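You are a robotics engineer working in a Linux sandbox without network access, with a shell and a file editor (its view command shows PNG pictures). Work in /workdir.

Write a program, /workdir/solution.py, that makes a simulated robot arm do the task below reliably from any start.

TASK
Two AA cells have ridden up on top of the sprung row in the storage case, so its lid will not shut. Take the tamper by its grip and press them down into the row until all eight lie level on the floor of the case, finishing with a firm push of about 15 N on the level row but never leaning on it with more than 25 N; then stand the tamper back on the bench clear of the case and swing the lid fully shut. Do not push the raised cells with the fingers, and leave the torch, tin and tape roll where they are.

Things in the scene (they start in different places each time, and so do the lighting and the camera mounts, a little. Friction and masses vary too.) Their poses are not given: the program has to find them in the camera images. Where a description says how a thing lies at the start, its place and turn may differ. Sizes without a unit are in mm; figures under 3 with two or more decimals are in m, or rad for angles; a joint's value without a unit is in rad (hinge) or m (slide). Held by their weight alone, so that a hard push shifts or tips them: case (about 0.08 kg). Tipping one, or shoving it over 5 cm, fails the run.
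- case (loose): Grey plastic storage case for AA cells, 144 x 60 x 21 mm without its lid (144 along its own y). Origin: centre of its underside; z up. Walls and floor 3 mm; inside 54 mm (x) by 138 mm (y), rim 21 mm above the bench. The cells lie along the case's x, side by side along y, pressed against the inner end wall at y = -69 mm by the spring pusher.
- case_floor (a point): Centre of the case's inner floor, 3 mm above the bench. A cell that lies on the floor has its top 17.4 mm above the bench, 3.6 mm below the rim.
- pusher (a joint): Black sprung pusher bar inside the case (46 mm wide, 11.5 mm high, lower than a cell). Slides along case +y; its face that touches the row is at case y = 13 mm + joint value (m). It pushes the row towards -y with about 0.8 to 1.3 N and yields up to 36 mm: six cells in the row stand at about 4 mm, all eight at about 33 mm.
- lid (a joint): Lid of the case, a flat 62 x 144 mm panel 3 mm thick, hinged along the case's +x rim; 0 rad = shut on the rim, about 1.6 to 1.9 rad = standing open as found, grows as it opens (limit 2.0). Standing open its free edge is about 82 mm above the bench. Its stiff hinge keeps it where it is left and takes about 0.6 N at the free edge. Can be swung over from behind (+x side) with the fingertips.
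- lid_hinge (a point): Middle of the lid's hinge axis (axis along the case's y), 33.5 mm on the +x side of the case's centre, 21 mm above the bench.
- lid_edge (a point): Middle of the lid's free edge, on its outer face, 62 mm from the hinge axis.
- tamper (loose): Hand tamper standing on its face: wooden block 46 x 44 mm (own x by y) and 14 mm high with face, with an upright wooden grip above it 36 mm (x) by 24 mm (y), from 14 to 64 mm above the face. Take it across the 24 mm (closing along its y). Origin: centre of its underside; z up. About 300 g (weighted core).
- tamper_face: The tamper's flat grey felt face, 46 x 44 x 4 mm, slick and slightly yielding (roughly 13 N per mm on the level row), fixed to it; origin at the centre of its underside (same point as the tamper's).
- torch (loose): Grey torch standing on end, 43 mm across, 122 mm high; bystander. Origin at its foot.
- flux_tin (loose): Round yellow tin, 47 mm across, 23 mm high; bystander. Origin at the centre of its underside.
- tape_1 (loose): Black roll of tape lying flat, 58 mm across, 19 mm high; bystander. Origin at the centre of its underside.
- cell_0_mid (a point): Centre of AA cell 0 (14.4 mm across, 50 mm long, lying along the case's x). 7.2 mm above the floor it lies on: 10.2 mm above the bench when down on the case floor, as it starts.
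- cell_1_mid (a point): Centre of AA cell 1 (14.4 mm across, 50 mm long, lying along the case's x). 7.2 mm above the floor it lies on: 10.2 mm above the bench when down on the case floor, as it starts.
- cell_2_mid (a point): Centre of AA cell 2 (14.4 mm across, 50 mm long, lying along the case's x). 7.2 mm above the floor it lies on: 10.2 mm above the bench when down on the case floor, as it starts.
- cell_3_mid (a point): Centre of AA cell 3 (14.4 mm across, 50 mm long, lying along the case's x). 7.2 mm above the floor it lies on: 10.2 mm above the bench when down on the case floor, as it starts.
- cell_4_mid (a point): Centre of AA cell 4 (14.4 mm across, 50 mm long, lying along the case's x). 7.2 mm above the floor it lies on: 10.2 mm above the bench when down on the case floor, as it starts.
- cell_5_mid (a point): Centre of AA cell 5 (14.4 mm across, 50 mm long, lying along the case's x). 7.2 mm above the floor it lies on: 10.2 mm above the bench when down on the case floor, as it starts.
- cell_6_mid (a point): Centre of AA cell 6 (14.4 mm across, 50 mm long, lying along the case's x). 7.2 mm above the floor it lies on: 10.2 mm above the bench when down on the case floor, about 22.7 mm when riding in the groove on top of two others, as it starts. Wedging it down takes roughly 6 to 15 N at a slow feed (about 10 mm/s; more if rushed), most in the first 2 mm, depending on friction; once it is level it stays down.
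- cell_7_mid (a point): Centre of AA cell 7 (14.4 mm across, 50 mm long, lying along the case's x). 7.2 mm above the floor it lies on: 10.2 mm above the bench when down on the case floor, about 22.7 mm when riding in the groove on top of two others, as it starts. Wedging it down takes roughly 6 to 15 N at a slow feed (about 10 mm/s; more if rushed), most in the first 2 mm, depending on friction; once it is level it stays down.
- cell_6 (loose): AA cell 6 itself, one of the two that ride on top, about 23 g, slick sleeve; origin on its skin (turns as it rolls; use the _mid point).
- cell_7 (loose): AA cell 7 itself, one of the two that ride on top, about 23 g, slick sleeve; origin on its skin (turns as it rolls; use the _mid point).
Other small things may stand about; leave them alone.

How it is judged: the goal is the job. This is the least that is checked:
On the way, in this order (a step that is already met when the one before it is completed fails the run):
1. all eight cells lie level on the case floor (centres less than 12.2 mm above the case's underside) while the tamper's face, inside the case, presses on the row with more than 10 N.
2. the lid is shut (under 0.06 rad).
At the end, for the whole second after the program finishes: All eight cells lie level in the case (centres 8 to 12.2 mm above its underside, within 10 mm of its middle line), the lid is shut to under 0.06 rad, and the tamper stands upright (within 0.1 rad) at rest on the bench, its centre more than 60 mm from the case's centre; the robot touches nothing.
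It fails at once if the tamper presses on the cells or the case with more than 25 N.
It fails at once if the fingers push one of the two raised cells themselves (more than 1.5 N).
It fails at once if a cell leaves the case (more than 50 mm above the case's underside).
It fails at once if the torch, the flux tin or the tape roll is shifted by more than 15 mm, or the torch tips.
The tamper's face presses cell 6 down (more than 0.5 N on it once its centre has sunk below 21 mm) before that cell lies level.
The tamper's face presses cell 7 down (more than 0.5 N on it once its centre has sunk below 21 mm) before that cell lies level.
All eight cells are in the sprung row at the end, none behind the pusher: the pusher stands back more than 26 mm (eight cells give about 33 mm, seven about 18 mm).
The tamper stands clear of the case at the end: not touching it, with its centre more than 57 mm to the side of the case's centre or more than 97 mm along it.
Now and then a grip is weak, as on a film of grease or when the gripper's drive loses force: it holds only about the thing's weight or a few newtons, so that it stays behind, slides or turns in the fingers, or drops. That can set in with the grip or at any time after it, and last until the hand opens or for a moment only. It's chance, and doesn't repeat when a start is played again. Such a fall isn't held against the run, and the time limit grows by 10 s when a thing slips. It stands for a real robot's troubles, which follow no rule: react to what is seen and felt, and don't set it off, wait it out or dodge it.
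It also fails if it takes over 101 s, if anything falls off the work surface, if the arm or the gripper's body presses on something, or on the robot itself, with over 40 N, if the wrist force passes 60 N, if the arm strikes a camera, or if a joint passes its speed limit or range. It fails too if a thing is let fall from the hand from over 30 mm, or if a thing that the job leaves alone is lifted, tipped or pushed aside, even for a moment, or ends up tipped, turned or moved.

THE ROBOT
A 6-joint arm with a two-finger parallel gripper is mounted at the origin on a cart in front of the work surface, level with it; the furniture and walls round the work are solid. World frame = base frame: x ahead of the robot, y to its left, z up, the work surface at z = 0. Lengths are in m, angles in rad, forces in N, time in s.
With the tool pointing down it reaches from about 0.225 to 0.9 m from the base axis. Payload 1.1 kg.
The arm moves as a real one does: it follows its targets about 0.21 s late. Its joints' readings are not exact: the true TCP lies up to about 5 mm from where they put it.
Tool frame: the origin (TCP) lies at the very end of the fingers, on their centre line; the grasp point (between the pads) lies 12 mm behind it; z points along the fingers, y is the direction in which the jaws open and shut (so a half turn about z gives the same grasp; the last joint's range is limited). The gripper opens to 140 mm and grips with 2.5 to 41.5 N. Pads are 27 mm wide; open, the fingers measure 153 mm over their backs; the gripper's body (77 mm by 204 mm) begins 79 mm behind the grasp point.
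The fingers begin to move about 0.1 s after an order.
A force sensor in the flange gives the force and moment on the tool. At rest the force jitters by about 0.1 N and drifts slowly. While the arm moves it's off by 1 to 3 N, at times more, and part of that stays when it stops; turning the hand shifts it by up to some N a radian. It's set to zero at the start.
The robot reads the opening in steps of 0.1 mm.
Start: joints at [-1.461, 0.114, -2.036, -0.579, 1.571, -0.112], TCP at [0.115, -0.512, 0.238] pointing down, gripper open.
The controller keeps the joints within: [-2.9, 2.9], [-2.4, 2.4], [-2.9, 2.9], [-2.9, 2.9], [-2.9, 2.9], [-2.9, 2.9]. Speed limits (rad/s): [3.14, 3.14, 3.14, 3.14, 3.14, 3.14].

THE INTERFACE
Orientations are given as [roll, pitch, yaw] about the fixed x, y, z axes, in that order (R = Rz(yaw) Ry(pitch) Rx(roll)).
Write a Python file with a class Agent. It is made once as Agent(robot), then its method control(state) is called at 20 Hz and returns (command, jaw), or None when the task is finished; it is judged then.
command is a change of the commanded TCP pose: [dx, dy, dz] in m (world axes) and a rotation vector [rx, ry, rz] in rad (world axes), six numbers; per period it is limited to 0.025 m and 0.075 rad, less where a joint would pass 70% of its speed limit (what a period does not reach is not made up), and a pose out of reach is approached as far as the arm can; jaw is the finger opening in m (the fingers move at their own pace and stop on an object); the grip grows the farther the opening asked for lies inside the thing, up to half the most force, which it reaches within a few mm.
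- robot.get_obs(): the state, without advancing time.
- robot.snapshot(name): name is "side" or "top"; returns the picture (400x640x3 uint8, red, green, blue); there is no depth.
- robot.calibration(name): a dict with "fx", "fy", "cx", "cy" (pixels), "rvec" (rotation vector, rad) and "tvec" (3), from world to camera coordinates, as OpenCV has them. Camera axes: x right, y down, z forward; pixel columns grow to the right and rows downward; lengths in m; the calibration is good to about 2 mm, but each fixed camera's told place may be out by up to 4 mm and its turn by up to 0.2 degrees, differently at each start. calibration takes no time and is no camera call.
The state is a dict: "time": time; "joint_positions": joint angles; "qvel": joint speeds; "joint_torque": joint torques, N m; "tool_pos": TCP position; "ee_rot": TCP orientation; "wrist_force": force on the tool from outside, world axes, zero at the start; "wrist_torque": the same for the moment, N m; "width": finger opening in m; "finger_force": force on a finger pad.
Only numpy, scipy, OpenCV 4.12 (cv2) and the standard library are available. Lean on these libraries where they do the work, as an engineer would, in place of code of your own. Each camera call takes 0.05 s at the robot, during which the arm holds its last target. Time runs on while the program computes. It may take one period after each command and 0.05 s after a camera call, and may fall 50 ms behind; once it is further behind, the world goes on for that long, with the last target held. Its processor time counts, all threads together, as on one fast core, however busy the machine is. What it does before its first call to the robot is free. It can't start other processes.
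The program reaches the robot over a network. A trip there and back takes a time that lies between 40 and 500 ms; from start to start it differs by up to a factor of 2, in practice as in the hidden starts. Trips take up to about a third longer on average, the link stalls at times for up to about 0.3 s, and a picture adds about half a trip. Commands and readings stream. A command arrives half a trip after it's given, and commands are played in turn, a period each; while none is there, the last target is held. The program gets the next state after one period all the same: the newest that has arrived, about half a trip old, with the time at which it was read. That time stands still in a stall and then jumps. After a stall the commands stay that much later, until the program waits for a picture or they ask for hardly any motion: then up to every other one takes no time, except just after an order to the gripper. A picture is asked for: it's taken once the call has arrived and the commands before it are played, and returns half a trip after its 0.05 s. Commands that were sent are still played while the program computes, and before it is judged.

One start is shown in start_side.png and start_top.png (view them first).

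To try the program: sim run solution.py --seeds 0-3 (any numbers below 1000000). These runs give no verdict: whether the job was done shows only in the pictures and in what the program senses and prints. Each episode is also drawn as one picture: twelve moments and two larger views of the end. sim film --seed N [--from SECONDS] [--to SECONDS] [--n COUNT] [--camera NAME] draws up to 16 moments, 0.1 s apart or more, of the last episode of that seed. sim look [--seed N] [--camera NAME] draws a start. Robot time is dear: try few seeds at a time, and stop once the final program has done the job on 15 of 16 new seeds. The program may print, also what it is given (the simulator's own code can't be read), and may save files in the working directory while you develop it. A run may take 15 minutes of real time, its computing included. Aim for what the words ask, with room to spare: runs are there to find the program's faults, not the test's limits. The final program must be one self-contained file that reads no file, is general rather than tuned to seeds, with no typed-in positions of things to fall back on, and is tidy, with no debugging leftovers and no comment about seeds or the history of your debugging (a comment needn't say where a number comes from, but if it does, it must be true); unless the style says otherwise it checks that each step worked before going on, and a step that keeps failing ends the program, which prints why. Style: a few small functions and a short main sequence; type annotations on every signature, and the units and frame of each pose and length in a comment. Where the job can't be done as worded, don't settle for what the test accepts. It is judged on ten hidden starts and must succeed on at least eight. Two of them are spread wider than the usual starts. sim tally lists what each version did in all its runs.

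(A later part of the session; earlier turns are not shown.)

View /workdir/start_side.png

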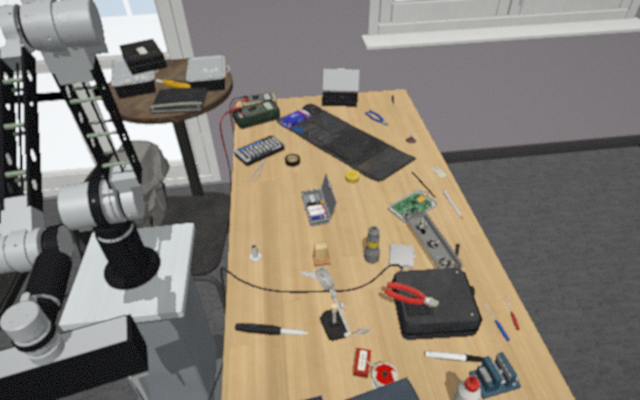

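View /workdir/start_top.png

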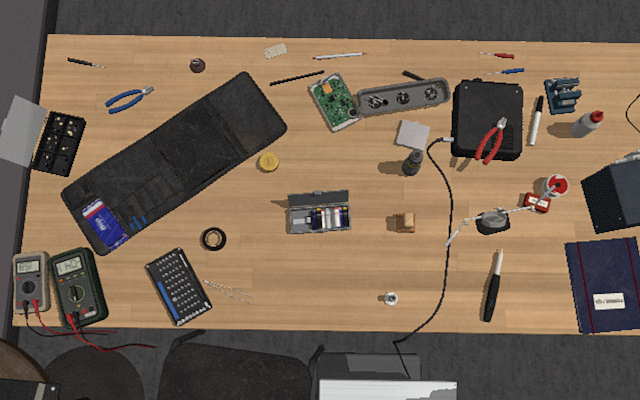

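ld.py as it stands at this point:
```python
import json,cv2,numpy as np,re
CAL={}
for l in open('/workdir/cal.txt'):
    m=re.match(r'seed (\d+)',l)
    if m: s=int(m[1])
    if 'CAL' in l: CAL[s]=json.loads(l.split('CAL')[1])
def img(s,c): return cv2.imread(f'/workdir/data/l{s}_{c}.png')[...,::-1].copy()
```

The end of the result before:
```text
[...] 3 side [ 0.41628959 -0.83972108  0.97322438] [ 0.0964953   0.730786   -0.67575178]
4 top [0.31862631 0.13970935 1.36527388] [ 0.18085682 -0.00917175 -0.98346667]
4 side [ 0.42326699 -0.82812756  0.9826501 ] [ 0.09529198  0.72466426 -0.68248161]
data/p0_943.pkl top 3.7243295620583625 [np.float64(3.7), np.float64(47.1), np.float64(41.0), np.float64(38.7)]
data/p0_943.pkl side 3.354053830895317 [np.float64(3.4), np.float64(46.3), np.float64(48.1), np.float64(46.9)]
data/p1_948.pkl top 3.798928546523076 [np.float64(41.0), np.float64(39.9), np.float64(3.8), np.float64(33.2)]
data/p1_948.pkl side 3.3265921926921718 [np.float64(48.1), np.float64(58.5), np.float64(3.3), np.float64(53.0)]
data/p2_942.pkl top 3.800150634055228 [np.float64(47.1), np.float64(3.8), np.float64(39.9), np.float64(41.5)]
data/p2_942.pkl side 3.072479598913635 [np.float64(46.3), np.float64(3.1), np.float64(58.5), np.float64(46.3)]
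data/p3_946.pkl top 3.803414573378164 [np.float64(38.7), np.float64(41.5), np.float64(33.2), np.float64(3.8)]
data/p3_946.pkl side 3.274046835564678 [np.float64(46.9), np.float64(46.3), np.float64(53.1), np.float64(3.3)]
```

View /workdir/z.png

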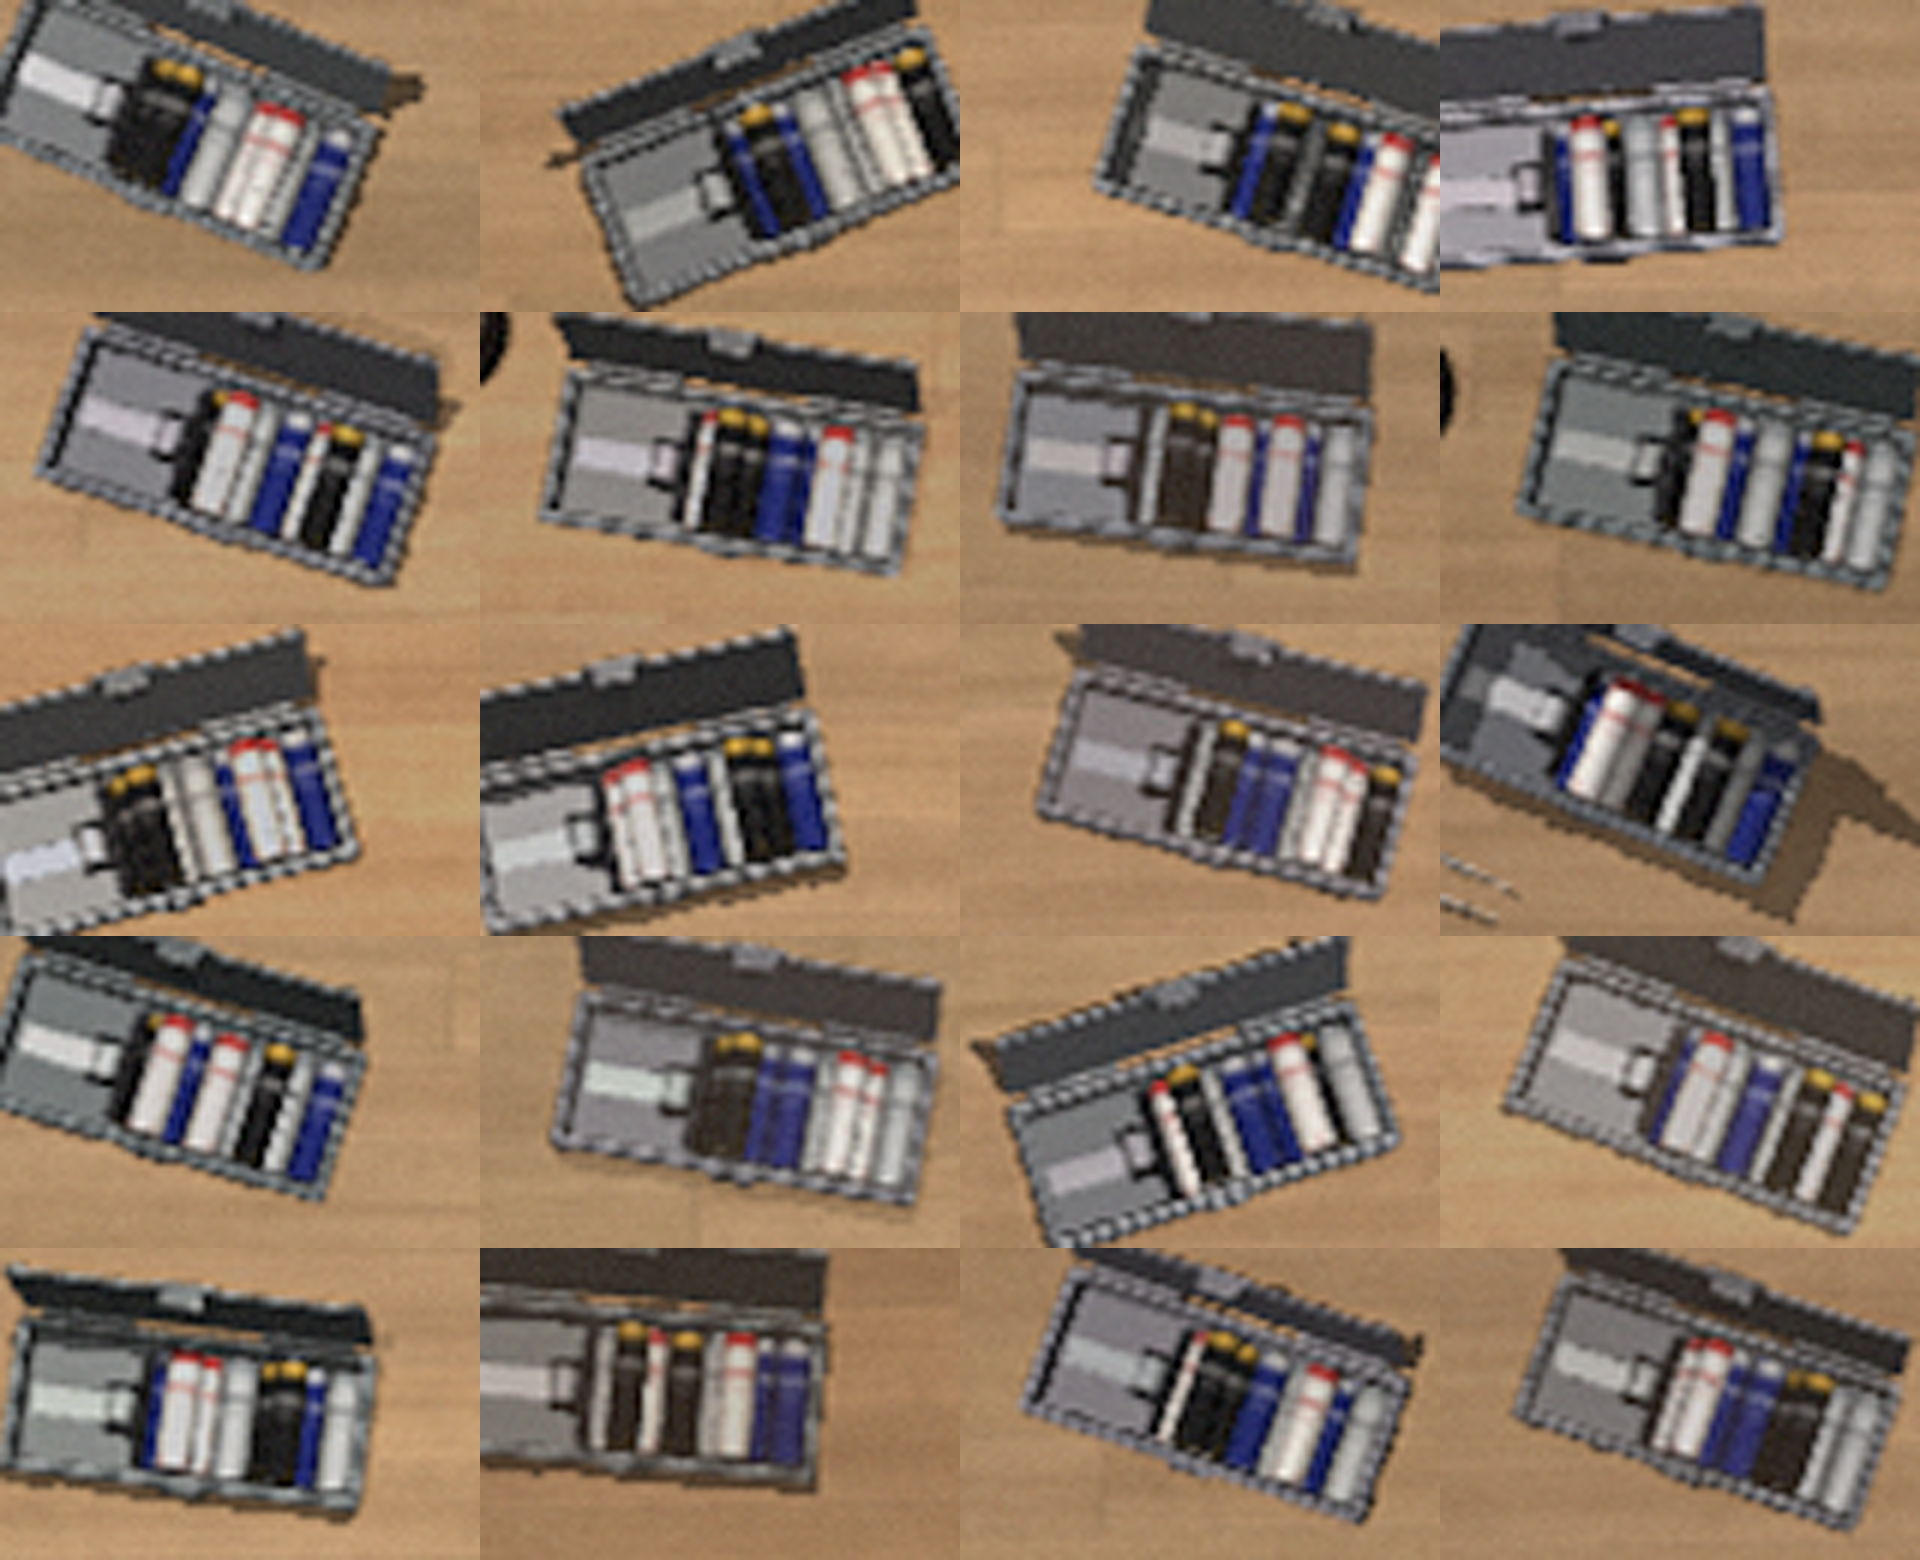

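```bash
cd /workdir; cat > t1.py <<'E'
from ld import *
out=[]
for s in [0,1,2,3,10,11,13,17,20,23,24,25]:
  a=img(s,'top').astype(np.float32)[130:310,230:480]
  a=cv2.GaussianBlur(a,(0,0),0.7)+1
  L=np.log(a); u=L[...,0]-L[...,1]; v=L[...,1]-L[...,2]
  mu,mv=np.median(u),np.median(v); print(s,mu,mv)
  red=np.clip((u-mu)*600+128,0,255); g=np.clip((u+v)/(mu+mv)*128,0,255)
  out.append(np.hstack([a[...,::-1]-1,np.dstack([red]*3),np.dstack([g]*3)]).astype(np.uint8))
cv2.imwrite('z.png',cv2.resize(np.vstack([np.hstack(out[i:i+2]) for i in range(0,12,2)]),None,fx=1.3,fy=1.3))
E
python t1.py
```

View /workdir/z.png

```text
0 0.21755242 0.29455447
1 0.23611999 0.3243792
2 0.2264142 0.30597758
3 0.22128963 0.28269172
10 0.2345128 0.29572558
11 0.22484136 0.2925434
13 0.20904613 0.29417038
17 0.2567346 0.32916355
20 0.21502638 0.2905624
23 0.24231315 0.31665134
24 0.17364573 0.29796958
25 0.22445917 0.29277754
```

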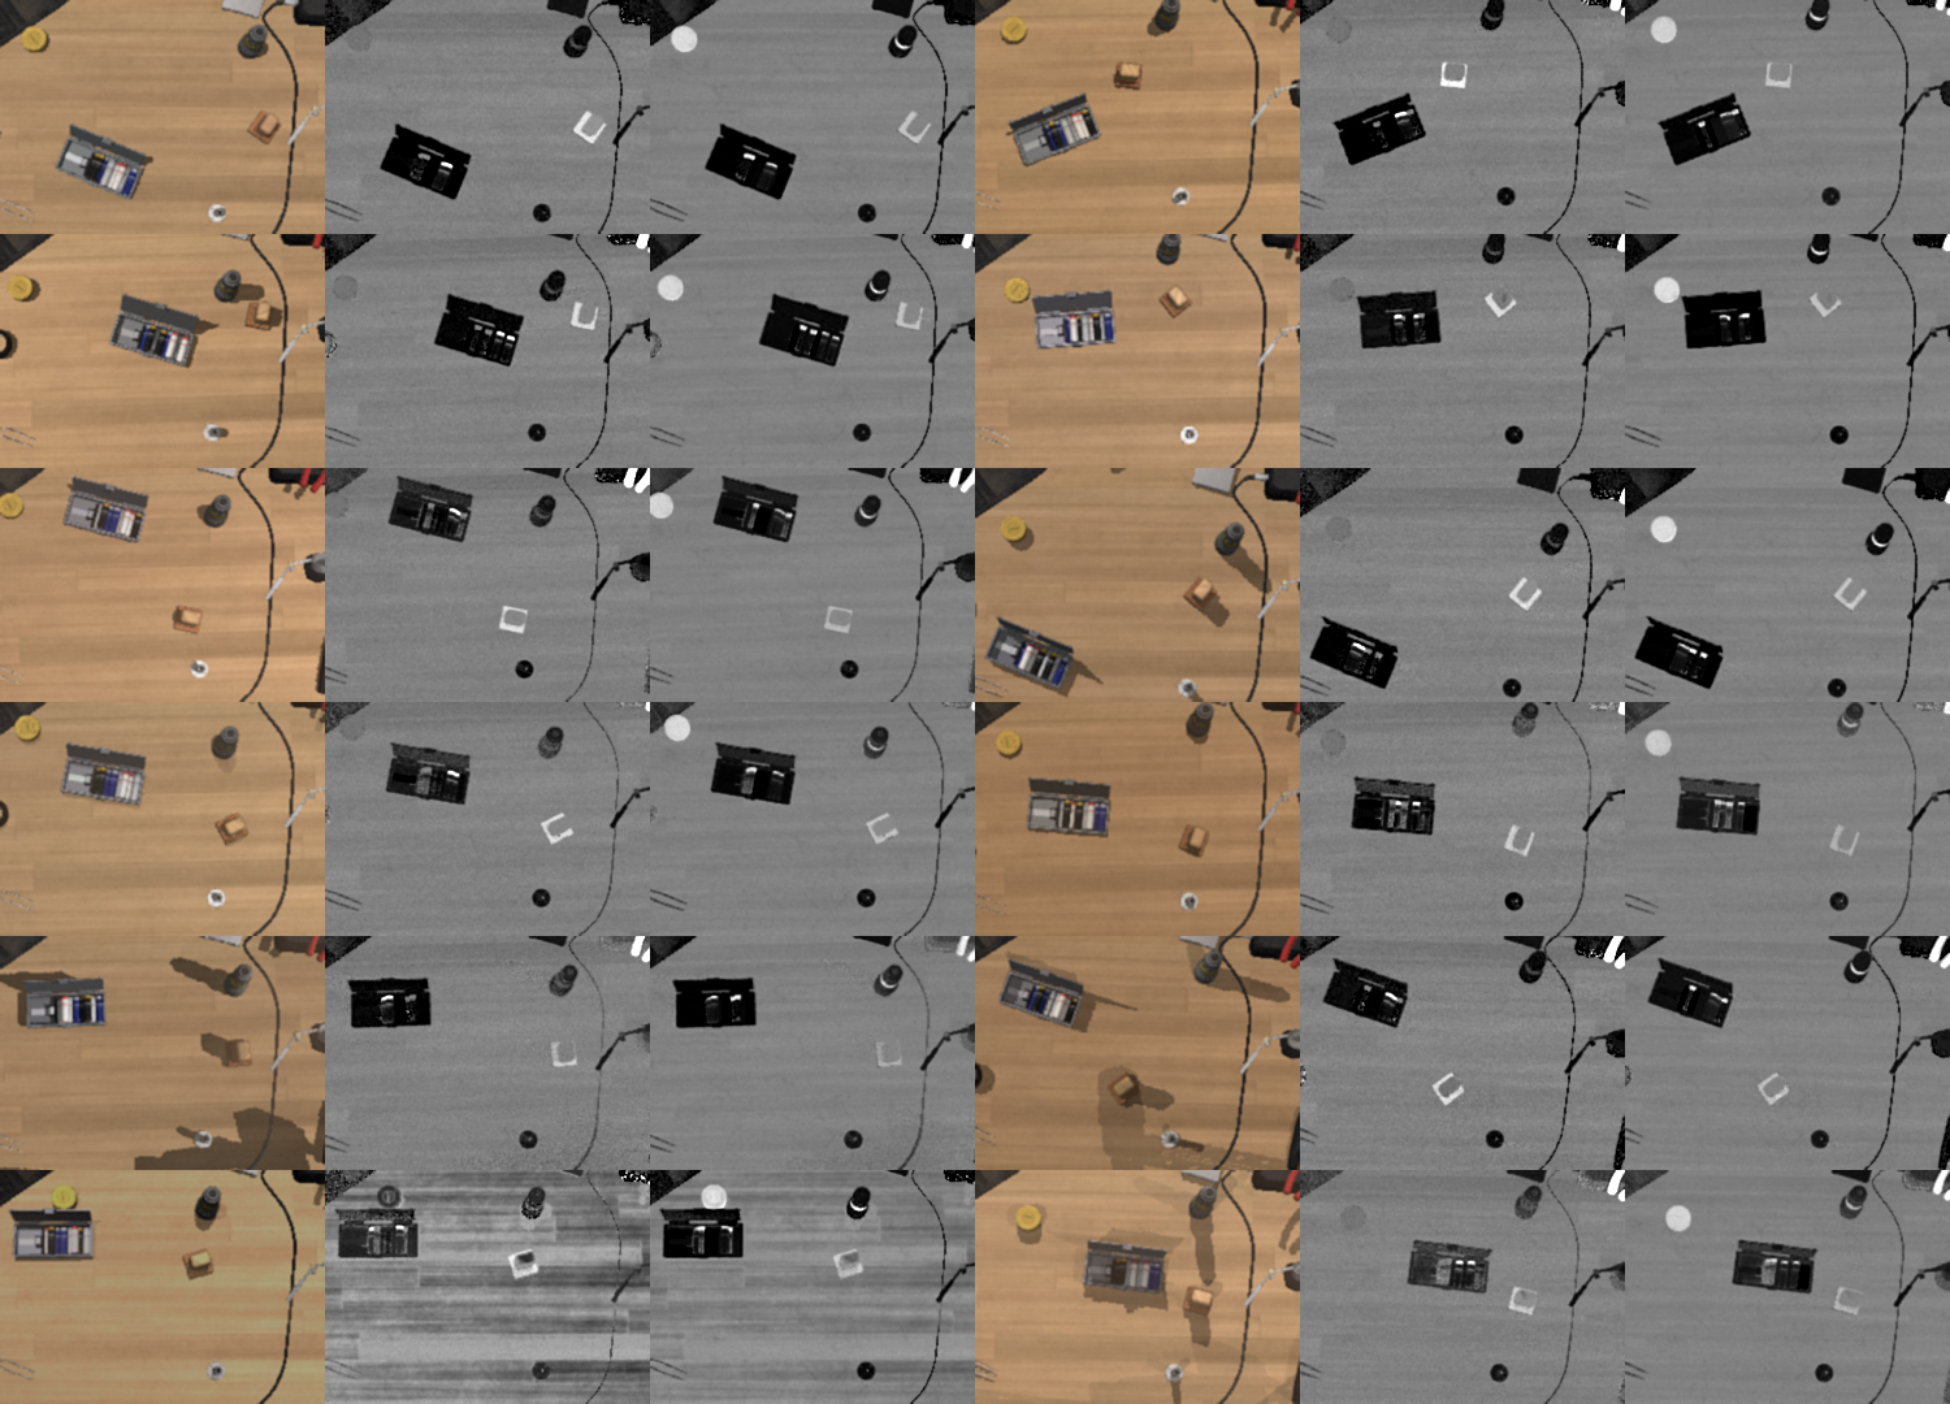

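```bash
cd /workdir; cat > vis.py <<'E'
from __future__ import annotations

from collections.abc import Callable, Generator
from dataclasses import dataclass, replace
from itertools import combinations
from typing import Any

import cv2
import numpy as np
from scipy.optimize import least_squares
from scipy.spatial.transform import Rotation

Array = np.ndarray

# Sizes from the task description, m. Heights are above the bench.
CELL = 0.0144                      # diameter of a cell
ROW_START = -0.069                 # case y of the wall that the row leans on
RIM_Z, LEVEL_Z, RAISED_Z = 0.021, 0.0174, 0.0299   # top of rim, level cell, raised cell
HINGE = np.array([0.0335, 0.0, 0.021])             # case frame
SHOULDER = 0.014                   # top of the tamper's block above its face

# Bird's-eye maps cover the arm's reach: rows run along world x, columns along world y.
MAP_ORIGIN = np.array([0.2, -0.5])  # world xy of map cell (0, 0), m
MAP_STEP = 0.0025                   # m per map cell
MAP_SHAPE = (260, 400)
MAP_XY = MAP_ORIGIN + MAP_STEP * np.moveaxis(np.indices(MAP_SHAPE), 0, -1)


class Failure(Exception):
    """A step that cannot be completed; the message says why."""


# ---------------------------------------------------------------- geometry

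def rot_z(yaw: float) -> Array:
    """3x3 matrix of a turn by yaw (rad) about z."""
    c, s = np.cos(yaw), np.sin(yaw)
    return np.array([[c, -s, 0.0], [s, c, 0.0], [0.0, 0.0, 1.0]])


def to_world(pose: Array, points: Any) -> Array:
    """Points (m) in the frame of pose = (world x m, y m, yaw rad, ...) -> world frame."""
    return np.asarray(points) @ rot_z(pose[2]).T + [pose[0], pose[1], 0.0]


def box(x: tuple[float, float], y: tuple[float, float], z: tuple[float, float]) -> Array:
    """The six outward-wound faces (6x4x3, m) of a box given by its ranges in mm."""
    corners = np.array([[a, b, c] for a in x for b in y for c in z]) / 1000
    return corners[[[0, 1, 3, 2], [4, 6, 7, 5], [0, 4, 5, 1],
                    [2, 3, 7, 6], [0, 2, 6, 4], [1, 5, 7, 3]]]


def plate(x: tuple[float, float], y: tuple[float, float], z: float) -> Array:
    """One upward face (1x4x3, m) given by its ranges and height in mm."""
    return box(x, y, (z, z))[5:]


def lid_to_case(points: Any, angle: float) -> Array:
    """Points (m) given from the hinge with the lid shut -> case frame, lid open by angle (rad)."""
    return np.asarray(points) @ Rotation.from_rotvec([0, angle, 0]).as_matrix().T + HINGE


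def case_model(pose: Array) -> list[Array]:
    """World faces of the case's parts, back to front; pose = (x m, y m, yaw rad, lid rad)."""
    parts = [box((-30, 30), (-72, 72), (0, 21)), plate((-27, 27), (-69, 69), 21),
             plate((-26, 24), (24, 66), 14)]
    parts += [plate((-25, 25), (y, y + 7.2), 19) for y in -69 + 7.2 * np.arange(13)]
    parts.append(lid_to_case(box((-63.5, -1.5), (-72, 72), (0, 3)), pose[3]))
    return [to_world(pose, part) for part in parts]


def tamper_model(pose: Array, z: float = 0.0) -> list[Array]:
    """World faces of the tamper at pose = (x m, y m, yaw rad) with its face at height z (m)."""
    parts = [box((-23, 23), (-22, 22), (0, 4)), box((-23, 23), (-22, 22), (4, 14)),
             box((-18, 18), (-12, 12), (14, 64))]
    return [to_world(pose, part) + [0, 0, z] for part in parts]


# ---------------------------------------------------------------- vision

class View:
    """One picture, its camera, and colour cues that shadows do not change."""

    def __init__(self, picture: Array, calibration: dict[str, Any], blur: float) -> None:
        c = calibration
        turn = cv2.Rodrigues(np.asarray(c["rvec"], float))[0]
        lens = np.array([[c["fx"], 0, c["cx"]], [0, c["fy"], c["cy"]], [0, 0, 1]])
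        self.matrix = lens @ np.column_stack([turn, c["tvec"]])  # world m -> pixels
        self.blur = blur                                         # width of an edge, pixels
        self.rgb = picture.astype(np.float32)
        log = np.log(cv2.GaussianBlur(self.rgb, (0, 0), 0.7) + 4)
        warmth, redness = log[..., 0] - log[..., 2], log[..., 0] - log[..., 1]
        wood = self.birds_eye(warmth, 0.0) > 0.3
        bench_rgb = np.median(self.birds_eye(self.rgb, 0.0)[wood], axis=0)
        bench = np.log(bench_rgb + 4)
        self.warmth = warmth / (bench[0] - bench[2])             # grey 0, bench 1, block 1.4
        self.redness = redness - (bench[0] - bench[1])           # bench 0, block 0.15
        # Zero on the bench, lit or shaded, and linear where colours mix in a pixel.
        self.tint = self.rgb[..., 0] - self.rgb[..., 2] * bench_rgb[0] / bench_rgb[2]

    def project(self, points: Array) -> Array:
        """World points (..., 3; m) -> pixels (..., 2; column, row)."""
        p = points @ self.matrix[:, :3].T + self.matrix[:, 3]
        return p[..., :2] / p[..., 2:]

    def birds_eye(self, image: Array, z: float) -> Array:
        """The image resampled on the map grid in the plane at world height z (m)."""
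        grid = np.array([[0, MAP_STEP, MAP_ORIGIN[0]], [MAP_STEP, 0, MAP_ORIGIN[1]],
                         [0, 0, z], [0, 0, 1]])
        return cv2.warpPerspective(image, self.matrix @ grid, MAP_SHAPE[::-1],
                                   flags=cv2.INTER_LINEAR | cv2.WARP_INVERSE_MAP)

    def coverage(self, parts: list[Array], pixels: Array) -> Array:
        """Share of each pixel (Nx2) that each face covers, later parts hiding earlier ones."""
        quads = self.project(np.concatenate(parts))
        edges = np.roll(quads, -1, axis=1) - quads
        facing = edges[:, 0, 0] * edges[:, 1, 1] < edges[:, 0, 1] * edges[:, 1, 0]
        inward = edges[..., ::-1] * [1, -1] / (np.linalg.norm(edges, axis=2, keepdims=True) + 1e-9)
        lines = np.dstack([inward, -(inward * quads).sum(2)])[facing] * (0.85 / self.blur)
        points = np.vstack([pixels.T, np.ones(len(pixels))]).astype(np.float32)
        inside = 0.5 + 0.5 * np.tanh(lines.astype(np.float32) @ points)
        cover = np.zeros((len(quads), len(pixels)), np.float32)
        cover[facing] = (np.maximum(inside[:, 0] + inside[:, 2] - 1, 0)
                         * np.maximum(inside[:, 1] + inside[:, 3] - 1, 0))
        unhidden, end = np.ones(len(pixels), np.float32), len(quads)
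        for part in reversed(parts):
            faces = cover[end - len(part):end]
            opacity = np.minimum(faces.sum(0), 1)
            faces *= unhidden
            unhidden, end = unhidden * (1 - opacity), end - len(part)
        return cover.T

    def pixels_round(self, parts: list[Array], margin: int) -> Array:
        """Pixels (Nx2) within margin pixels of the outline of the parts."""
        hull = cv2.convexHull(self.project(np.concatenate(parts)).reshape(-1, 2).round().astype(np.int32))
        mask = np.zeros(self.tint.shape, np.uint8)
        cv2.fillConvexPoly(mask, hull, 1)
        cv2.polylines(mask, [hull], True, 1, 2 * margin)
        return np.argwhere(mask)[:, ::-1]


def misfit(cover: Array, values: Array) -> Array:
    """What is left of the pixel values once each face is given its best colour."""
    cover = cover.astype(float)
    colours = np.linalg.solve(cover.T @ cover + 0.02 * np.eye(cover.shape[1]), cover.T @ values)
    return (values - cover @ colours).ravel()


def fit(view: View, model: Callable[[Array], list[Array]], guess: Array,
        pixels: Array | None = None, rounds: int = 12) -> tuple[Array, float]:
    """Fit model's parameters (x m, y m, then any angles in rad) to the view.

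    Returns them and the share of the picture's contrast that the model leaves unexplained."""
    if pixels is None:
        pixels = view.pixels_round(model(guess), 4)
    values = view.tint[pixels[:, 1], pixels[:, 0]]
    unit = np.array([0.002, 0.002, 0.03, 0.05])[:len(guess)]

    def residual(steps: Array) -> Array:
        return misfit(view.coverage(model(guess + (steps - 10) * unit), pixels), values)

    best = least_squares(residual, np.full(len(guess), 10.0), diff_step=0.005, x_scale=0.1,
                         loss="soft_l1", f_scale=15, ftol=1e-3, xtol=1e-3, max_nfev=rounds)
    return guess + (best.x - 10) * unit, float(np.sum(best.fun ** 2) / np.sum(values ** 2))
E
cat > vis2.py <<'E'
from vis import *

def patch(yaw: float, x: tuple[float, float], y: tuple[float, float], reach: int = 40) -> Array:
    """Map kernel, 1 inside the rectangle with the given ranges (mm) turned by yaw (rad)."""
    local = np.moveaxis(np.mgrid[-reach:reach + 1, -reach:reach + 1], 0, -1) @ rot_z(yaw)[:2, :2] * MAP_STEP * 1000
    return ((local >= (x[0], y[0])) & (local <= (x[1], y[1]))).all(2).astype(np.float32)


def mean_under(image: Array, kernel: Array) -> Array:
    """Mean of a map under the kernel, for the kernel centred on every map cell."""
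    return cv2.filter2D(image.astype(np.float32), -1, kernel / kernel.sum())


def peak(score: Array) -> tuple[float, Array]:
    """The highest value of a map and its world xy (m)."""
    cell = np.unravel_index(np.argmax(score), MAP_SHAPE)
    return float(score[cell]), MAP_XY[cell]


def find_case(top: View) -> Array:
    """Pose of the open case: world x m, y m, yaw rad, lid angle rad."""
    grey = top.birds_eye(top.warmth, RIM_Z) < 0.55
    light = top.birds_eye(np.log(top.rgb[..., 1] + 20), RIM_Z)
    busy = np.minimum(np.abs(light - cv2.GaussianBlur(light, (0, 0), 3)) * 5, 1)
    found = []
    for yaw in np.radians(np.arange(-90, 90, 7.5)):
        surround = patch(yaw, (-46, 55), (-88, 88)) - patch(yaw, (-36, 55), (-77, 77))
        score = (mean_under(grey, patch(yaw, (-30, 45), (-72, 72))) - mean_under(grey, surround)
                 + 0.5 * mean_under(busy, patch(yaw, (-25, 25), (-69, 17))))
        found.append((*peak(score), yaw))
    score, xy, yaw = max(found, key=lambda f: f[0])
    pose, _ = fit(top, case_model, np.array([*xy, yaw, 1.75]))
    pose, left = fit(top, case_model, pose)
    print('case',round(score,2),pose.round(4),(pose[:2]-xy).round(4),round(left,3))
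    return pose


def find_tamper(top: View) -> Array:
    """Pose of the standing tamper: world x m, y m, yaw rad."""
    warmth, redness = (top.birds_eye(cue, SHOULDER) for cue in (top.warmth, top.redness))
    block = (warmth > 1.12) & (warmth < 2) & (redness > 0.05) & (redness < 0.35)
    square = patch(0, (-25, 25), (-25, 25), 16)
    score, xy = peak(mean_under(block, square) - mean_under(block, 1 - square)
                     - mean_under(np.abs(warmth - 1.2) > 0.7, square))
    pixels = top.pixels_round(tamper_model(np.array([*xy, 0.0])), 7)
    pixels = pixels[top.warmth[pixels[:, 1], pixels[:, 0]] > 0.8]
    fits = [fit(top, tamper_model, np.array([*xy, yaw]), pixels) for yaw in np.arange(6) * np.pi / 6]
    pose, left = min(fits, key=lambda f: f[1])
    print('tamper',round(score,2),pose.round(4),(pose[:2]-xy).round(4),[round(f[1],2) for f in fits])
    return pose


def find_raised(top: View, case: Array) -> list[float]:
    """Case y (m) of the two raised cells: the pair of grooves that best explains the row's colours."""
    def cell(y: float, z: float) -> Array:
        return to_world(case, plate((-30, 30), (y * 1000 - 7.2, y * 1000 + 7.2), z))

    pixels = top.pixels_round([to_world(case, plate((-16, 12), (-66, 15), 17))], 0)
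    values = top.rgb[pixels[:, 1], pixels[:, 0]]
    row = [cell(ROW_START + CELL * (i + 0.5), 10.2) for i in range(6)]
    grooves = ROW_START + CELL * np.arange(1, 6)
    def cost(pair):
        cover = top.coverage(row + [cell(y, 22.7) for y in pair], pixels)
        return np.sum(misfit(np.column_stack([cover, 1-cover.sum(1)]), values) ** 2)
    c=sorted((cost(p),p) for p in combinations(grooves, 2))
    print('raised',np.round(c[0][1],4),round(c[1][0]/c[0][0],2))
    return list(c[0][1])
E
cat > t2.py <<'E'
from ld import *
from vis2 import *
import time
out=[]
def panel(v,parts,n=45):
    c=v.project(np.concatenate(parts)).reshape(-1,2).mean(0).round().astype(int)
    k=270//(2*n)
    im=cv2.resize(v.rgb[c[1]-n:c[1]+n,c[0]-n:c[0]+n,::-1].astype(np.uint8),None,fx=k,fy=k,interpolation=cv2.INTER_CUBIC)
    for p in (parts[0],parts[-1]):
        q=((v.project(p)-c+n+.5)*k-.5)*16
        cv2.polylines(im,list(q.round().astype(np.int32)),True,(0,255,0),1,cv2.LINE_AA,4)
    return im
for s in range(28):
    t=time.process_time();print('---',s)
    top=View(img(s,'top'),CAL[s]['top'],0.55);side=View(img(s,'side'),CAL[s]['side'],1.1)
    c=find_case(top);tp=find_tamper(top);find_raised(top,c)
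    cs,l1=fit(side,lambda p:case_model(np.r_[p,c[2:]]),c[:2])
    ts,l2=fit(side,lambda p:tamper_model(np.r_[p,tp[2]]),tp[:2])
    print('side',((cs-c[:2])*1000).round(1),((ts-tp[:2])*1000).round(1),'diff',((cs-c[:2]-ts+tp[:2])*1000).round(1),round(l1,2),round(l2,2),round(time.process_time()-t,2))
    out.append(np.hstack([panel(top,case_model(c)),panel(top,tamper_model(tp),22 if 0 else 27),panel(side,case_model(np.r_[cs,c[2:]]),27)]))
cv2.imwrite('z.png',np.vstack([np.hstack(out[i:i+2]) for i in range(0,12,2)]))
E
OMP_NUM_THREADS=1 OPENBLAS_NUM_THREADS=1 python t2.py
```

View /workdir/z.png

```text
--- 0
case 1.34 [ 0.4197  0.2074 -0.3928  1.7629] [-0.0003 -0.0001] 0.105
tamper 0.36 [ 0.4966 -0.0973 -0.6202] [ 0.0016 -0.0023] [0.12, 0.26, 0.26, 0.26, 0.12, 0.12]
raised [-0.0402  0.003 ] 1.26
side [-4.4  1.6] [2.9 1.4] diff [-7.3  0.2] 0.05 0.38 0.56
--- 1
case 1.36 [0.4513 0.22   0.3545 1.7316] [ 0.0013 -0.    ] 0.121
tamper 0.39 [0.5588 0.0869 1.4551] [ 0.0013 -0.0006] [0.33, 0.55, 0.23, 0.23, 0.23, 0.33]
raised [-0.0402  0.003 ] 1.15
side [  3.1 -11.5] [ 5.9 -3.3] diff [-2.8 -8.2] 0.06 0.07 0.56
--- 2
case 1.34 [ 0.5173  0.0994 -0.329   1.8517] [-0.0002 -0.0006] 0.132
tamper 0.39 [ 0.5569 -0.106  -0.247 ] [ 0.0019 -0.001 ] [0.15, 0.59, 0.21, 0.21, 0.5, 0.15]
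raised [-0.0402  0.003 ] 1.19
side [-2.4  2.2] [-10.1  -6.1] diff [7.8 8.3] 0.08 0.56 0.55
--- 3
case 1.39 [0.5374 0.1961 0.0643 1.833 ] [0.0024 0.0011] 0.099
tamper 0.31 [0.5795 0.0121 0.6456] [0.002  0.0046] [0.41, 0.34, 0.34, 0.34, 0.42, 0.35]
raised [-0.0402  0.003 ] 2.39
side [ 1.9 -6.8] [ 9.6 -7. ] diff [-7.7  0.2] 0.08 0.1 0.58
--- 4
case 1.37 [ 0.4864  0.296  -0.343   1.8187] [0.0014 0.001 ] 0.099
tamper 0.37 [0.4124 0.0596 2.4378] [-0.0001 -0.0004] [0.13, 0.6, 0.49, 0.72, 0.13, 0.13]
raised [-0.0402  0.003 ] 2.9
side [ 0.9 -4.7] [ 3.2 -5.5] diff [-2.3  0.8] 0.04 0.08 0.54
--- 5
case 1.32 [ 0.4595  0.2961 -0.1773  1.7185] [-0.0005 -0.0014] 0.117
tamper 0.41 [ 0.5309 -0.0124  2.7855] [0.0009 0.0001] [0.33, 0.69, 0.55, 0.55, 0.33, 0.33]
raised [-0.0402  0.003 ] 1.22
side [-3.4 -1.7] [ 0.6 -0.3] diff [-4.  -1.4] 0.06 0.12 0.55
--- 6
case 1.32 [ 0.5408  0.2336 -0.0995  1.8536] [ 0.0008 -0.0014] 0.12
tamper 0.28 [0.5253 0.0586 0.8179] [0.0078 0.0036] [0.81, 0.6, 0.6, 0.83, 0.68, 0.86]
raised [-0.0402  0.003 ] 3.48
side [4.  1.8] [11.4 -1.9] diff [-7.4  3.7] 0.06 0.1 0.57
--- 7
case 1.38 [ 0.432   0.262  -0.2211  1.8495] [-0.0005 -0.0005] 0.105
tamper 0.36 [0.5574 0.0308 1.1888] [0.0024 0.0008] [0.3, 0.2, 0.19, 0.19, 0.41, 0.3]
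raised [-0.0402  0.003 ] 1.37
side [-6.  -5.6] [-4.  -2.4] diff [-2.  -3.2] 0.05 0.07 0.58
--- 8
case 1.38 [0.4899 0.1845 0.2263 1.8012] [ 0.0024 -0.0005] 0.114
tamper 0.4 [ 0.5216 -0.0148  0.262 ] [-0.0009  0.0002] [0.33, 0.33, 0.7, 0.42, 0.44, 0.57]
raised [-0.0402  0.003 ] 1.27
side [ 2.7 -9.7] [ 2.6 -3.1] diff [ 0.1 -6.6] 0.05 0.15 0.6
--- 9
case 1.35 [0.4944 0.2445 0.2191 1.8242] [ 0.0019 -0.0005] 0.113
tamper 0.37 [ 0.4108 -0.1094  0.3152] [ 0.0008 -0.0019] [0.2, 0.2, 0.6, 0.3, 0.3, 0.61]
raised [-0.0402  0.003 ] 1.44
side [-10.   -2.2] [-10.6   3.7] diff [ 0.5 -5.8] 0.05 0.09 0.58
--- 10
case 1.31 [ 0.6298  0.1627 -0.2868  1.7559] [-0.0002  0.0002] 0.113
tamper 0.39 [0.43   0.0121 1.332 ] [ 0.     -0.0004] [0.31, 0.31, 0.14, 0.14, 0.65, 0.3]
raised [-0.0402  0.003 ] 1.37
side [-3.1  5.3] [-0.9  0.1] diff [-2.2  5.1] 0.06 0.11 0.56
--- 11
case 1.35 [ 0.3831  0.2763 -0.3775  1.7357] [ 0.0006 -0.0012] 0.142
tamper 0.37 [ 0.5037 -0.0347  2.4635] [0.0012 0.0003] [0.15, 0.32, 0.35, 0.39, 0.14, 0.14]
raised [-0.0402  0.003 ] 1.75
side [4.3 7.7] [5.3 1.3] diff [-1.   6.4] 0.04 0.18 0.57
--- 12
case 1.39 [ 0.4768  0.3302 -0.2623  1.7096] [ 0.0018 -0.0023] 0.115
tamper 0.38 [0.516  0.0447 0.4531] [0.0035 0.0022] [0.14, 0.14, 0.14, 0.31, 0.31, 0.37]
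raised [-0.0402  0.003 ] 2.02
side [-7.6 -8.5] [-4.4  1.9] diff [ -3.2 -10.4] 0.05 0.1 0.59
--- 13
case 1.24 [ 0.5575  0.1957 -0.1956  1.7245] [0.0025 0.0007] 0.1
tamper 0.37 [ 0.4654 -0.0405  2.0151] [ 0.0004 -0.0005] [0.33, 0.33, 0.34, 0.16, 0.16, 0.16]
raised [-0.0402  0.003 ] 1.03
side [-6.4 -3.2] [-4.8 -1. ] diff [-1.6 -2.2] 0.08 0.46 0.58
--- 14
case 1.38 [0.6225 0.1202 0.2885 1.7083] [0.     0.0002] 0.11
tamper 0.37 [0.4891 0.0084 2.6123] [ 0.0016 -0.0016] [0.23, 0.48, 0.4, 0.63, 0.19, 0.19]
raised [-0.0402  0.003 ] 3.42
side [ -0.5 -10.4] [ 1.6 -4.2] diff [-2.1 -6.2] 0.06 0.09 0.58
--- 15
case 1.31 [ 0.46    0.2387 -0.3668  1.8605] [ 0.     -0.0013] 0.115
tamper 0.3 [ 0.5537 -0.0431  0.7224] [ 0.0062 -0.0006] [0.68, 0.44, 0.46, 0.71, 0.63, 0.65]
raised [-0.0402  0.003 ] 2.89
side [-0.2 -5. ] [-0.2 -4.1] diff [-0.1 -0.9] 0.07 0.09 0.61
--- 16
case 1.35 [ 0.5092  0.2727 -0.1232  1.6795] [-0.0008 -0.0023] 0.12
tamper 0.46 [ 0.4412  0.0129 -0.0685] [0.0012 0.0029] [0.14, 0.14, 0.39, 0.4, 0.4, 0.14]
raised [-0.0402  0.003 ] 1.17
side [-0.  -7.1] [3.9 1.3] diff [-3.9 -8.5] 0.05 0.05 0.6
--- 17
case 1.29 [ 0.4959  0.2091 -0.1081  1.7853] [ 0.0009 -0.0009] 0.134
tamper 0.34 [ 0.4444 -0.0187 -0.3796] [-0.0006  0.0013] [0.2, 0.47, 0.43, 0.43, 0.2, 0.2]
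raised [-0.0402  0.003 ] 1.37
side [ 0.3 -5.5] [ 2.2 -6. ] diff [-2.   0.5] 0.06 0.1 0.59
--- 18
case 1.33 [ 0.507   0.3147 -0.3366  1.6564] [ 0.002  -0.0003] 0.103
tamper 0.39 [ 0.472  -0.0345  1.664 ] [0.002  0.0005] [0.34, 0.34, 0.17, 0.17, 0.17, 0.5]
raised [-0.0402  0.003 ] 1.84
side [-4.5  3. ] [-2.8 -1.9] diff [-1.8  4.9] 0.05 0.17 0.59
--- 19
case 1.3 [ 0.5116  0.169  -0.356   1.6936] [-0.0009 -0.001 ] 0.112
tamper 0.33 [0.4842 0.0206 0.8474] [-0.0008  0.0006] [0.52, 0.11, 0.11, 0.6, 0.25, 0.25]
raised [-0.0402  0.003 ] 1.13
side [-1.4  0.5] [ 1.4 -4.5] diff [-2.9  5. ] 0.05 0.58 0.56
--- 20
case 1.38 [0.5826 0.2379 0.0139 1.714 ] [ 0.0001 -0.0021] 0.119
tamper 0.24 [ 0.4909 -0.0842  3.2133] [0.0034 0.0033] [0.45, 0.45, 0.49, 0.46, 0.46, 0.44]
raised [-0.0402 -0.0258] 1.35
side [ 0.1 -2.2] [9.3 1.5] diff [-9.2 -3.7] 0.05 0.45 0.59
--- 21
case 1.17 [ 0.5642  0.1318 -0.3285  1.663 ] [ 0.0017 -0.0007] 0.138
tamper 0.34 [ 0.464  -0.0533  1.1035] [ 0.0015 -0.0008] [0.33, 0.31, 0.22, 0.22, 0.53, 0.32]
raised [-0.0546  0.003 ] 1.01
side [-3.7  1.4] [-5.1 -3.9] diff [1.4 5.3] 0.06 0.44 0.58
--- 22
case 1.38 [0.4497 0.199  0.1174 1.6609] [ 0.0022 -0.001 ] 0.118
tamper 0.33 [ 0.5719 -0.0715  0.598 ] [ 0.0069 -0.0015] [0.44, 0.22, 0.41, 0.44, 0.44, 0.55]
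raised [-0.0402  0.003 ] 1.35
side [-2.6 -1.1] [-2.2  1.8] diff [-0.4 -2.9] 0.06 0.11 0.6
--- 23
case 1.34 [ 0.5936  0.2383 -0.314   1.6901] [0.0011 0.0008] 0.131
tamper 0.31 [0.428  0.0793 2.2134] [ 0.0005 -0.0007] [0.7, 0.47, 0.47, 0.22, 0.22, 0.22]
raised [-0.0258  0.003 ] 1.07
side [-5.7  7.9] [-3.4 -1.3] diff [-2.3  9.2] 0.08 0.17 0.56
--- 24
case 1.32 [0.5731 0.2981 0.0054 1.7523] [-0.0019 -0.0019] 0.162
tamper 0.36 [0.5291 0.0297 1.9083] [-0.0034  0.0022] [0.58, 0.58, 0.71, 0.46, 0.46, 0.65]
raised [-0.0402  0.003 ] 2.74
side [-1.6 -1.3] [  1.6 -10.6] diff [-3.1  9.3] 0.09 0.16 0.59
--- 25
case 1.15 [ 0.5194  0.0882 -0.1059  1.6767] [-0.0006 -0.0018] 0.159
tamper 0.27 [ 0.469  -0.0521  1.3111] [0.0015 0.0004] [0.38, 0.44, 0.27, 0.27, 0.67, 0.38]
raised [-0.0402  0.003 ] 1.41
side [3.1 8.6] [ 8.  -5.6] diff [-4.9 14.2] 0.08 0.33 0.59
--- 26
case 1.36 [0.6131 0.1722 0.1633 1.6913] [ 0.0006 -0.0003] 0.136
tamper 0.36 [0.4291 0.0704 1.1833] [0.0016 0.0004] [0.26, 0.19, 0.12, 0.12, 0.28, 0.26]
raised [-0.0402  0.003 ] 2.86
side [  0.6 -10.2] [ 4.6 -2.4] diff [-4.  -7.8] 0.16 0.11 0.59
--- 27
case 1.38 [ 0.4716  0.182  -0.1417  1.8855] [ 0.0016 -0.0005] 0.122
tamper 0.46 [0.4873 0.0353 3.0717] [0.0023 0.0028] [0.16, 0.17, 0.42, 0.42, 0.42, 0.16]
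raised [-0.0402  0.003 ] 1.42
side [-1.2  0.3] [-2.1  0.2] diff [0.8 0. ] 0.05 0.4 0.59
```

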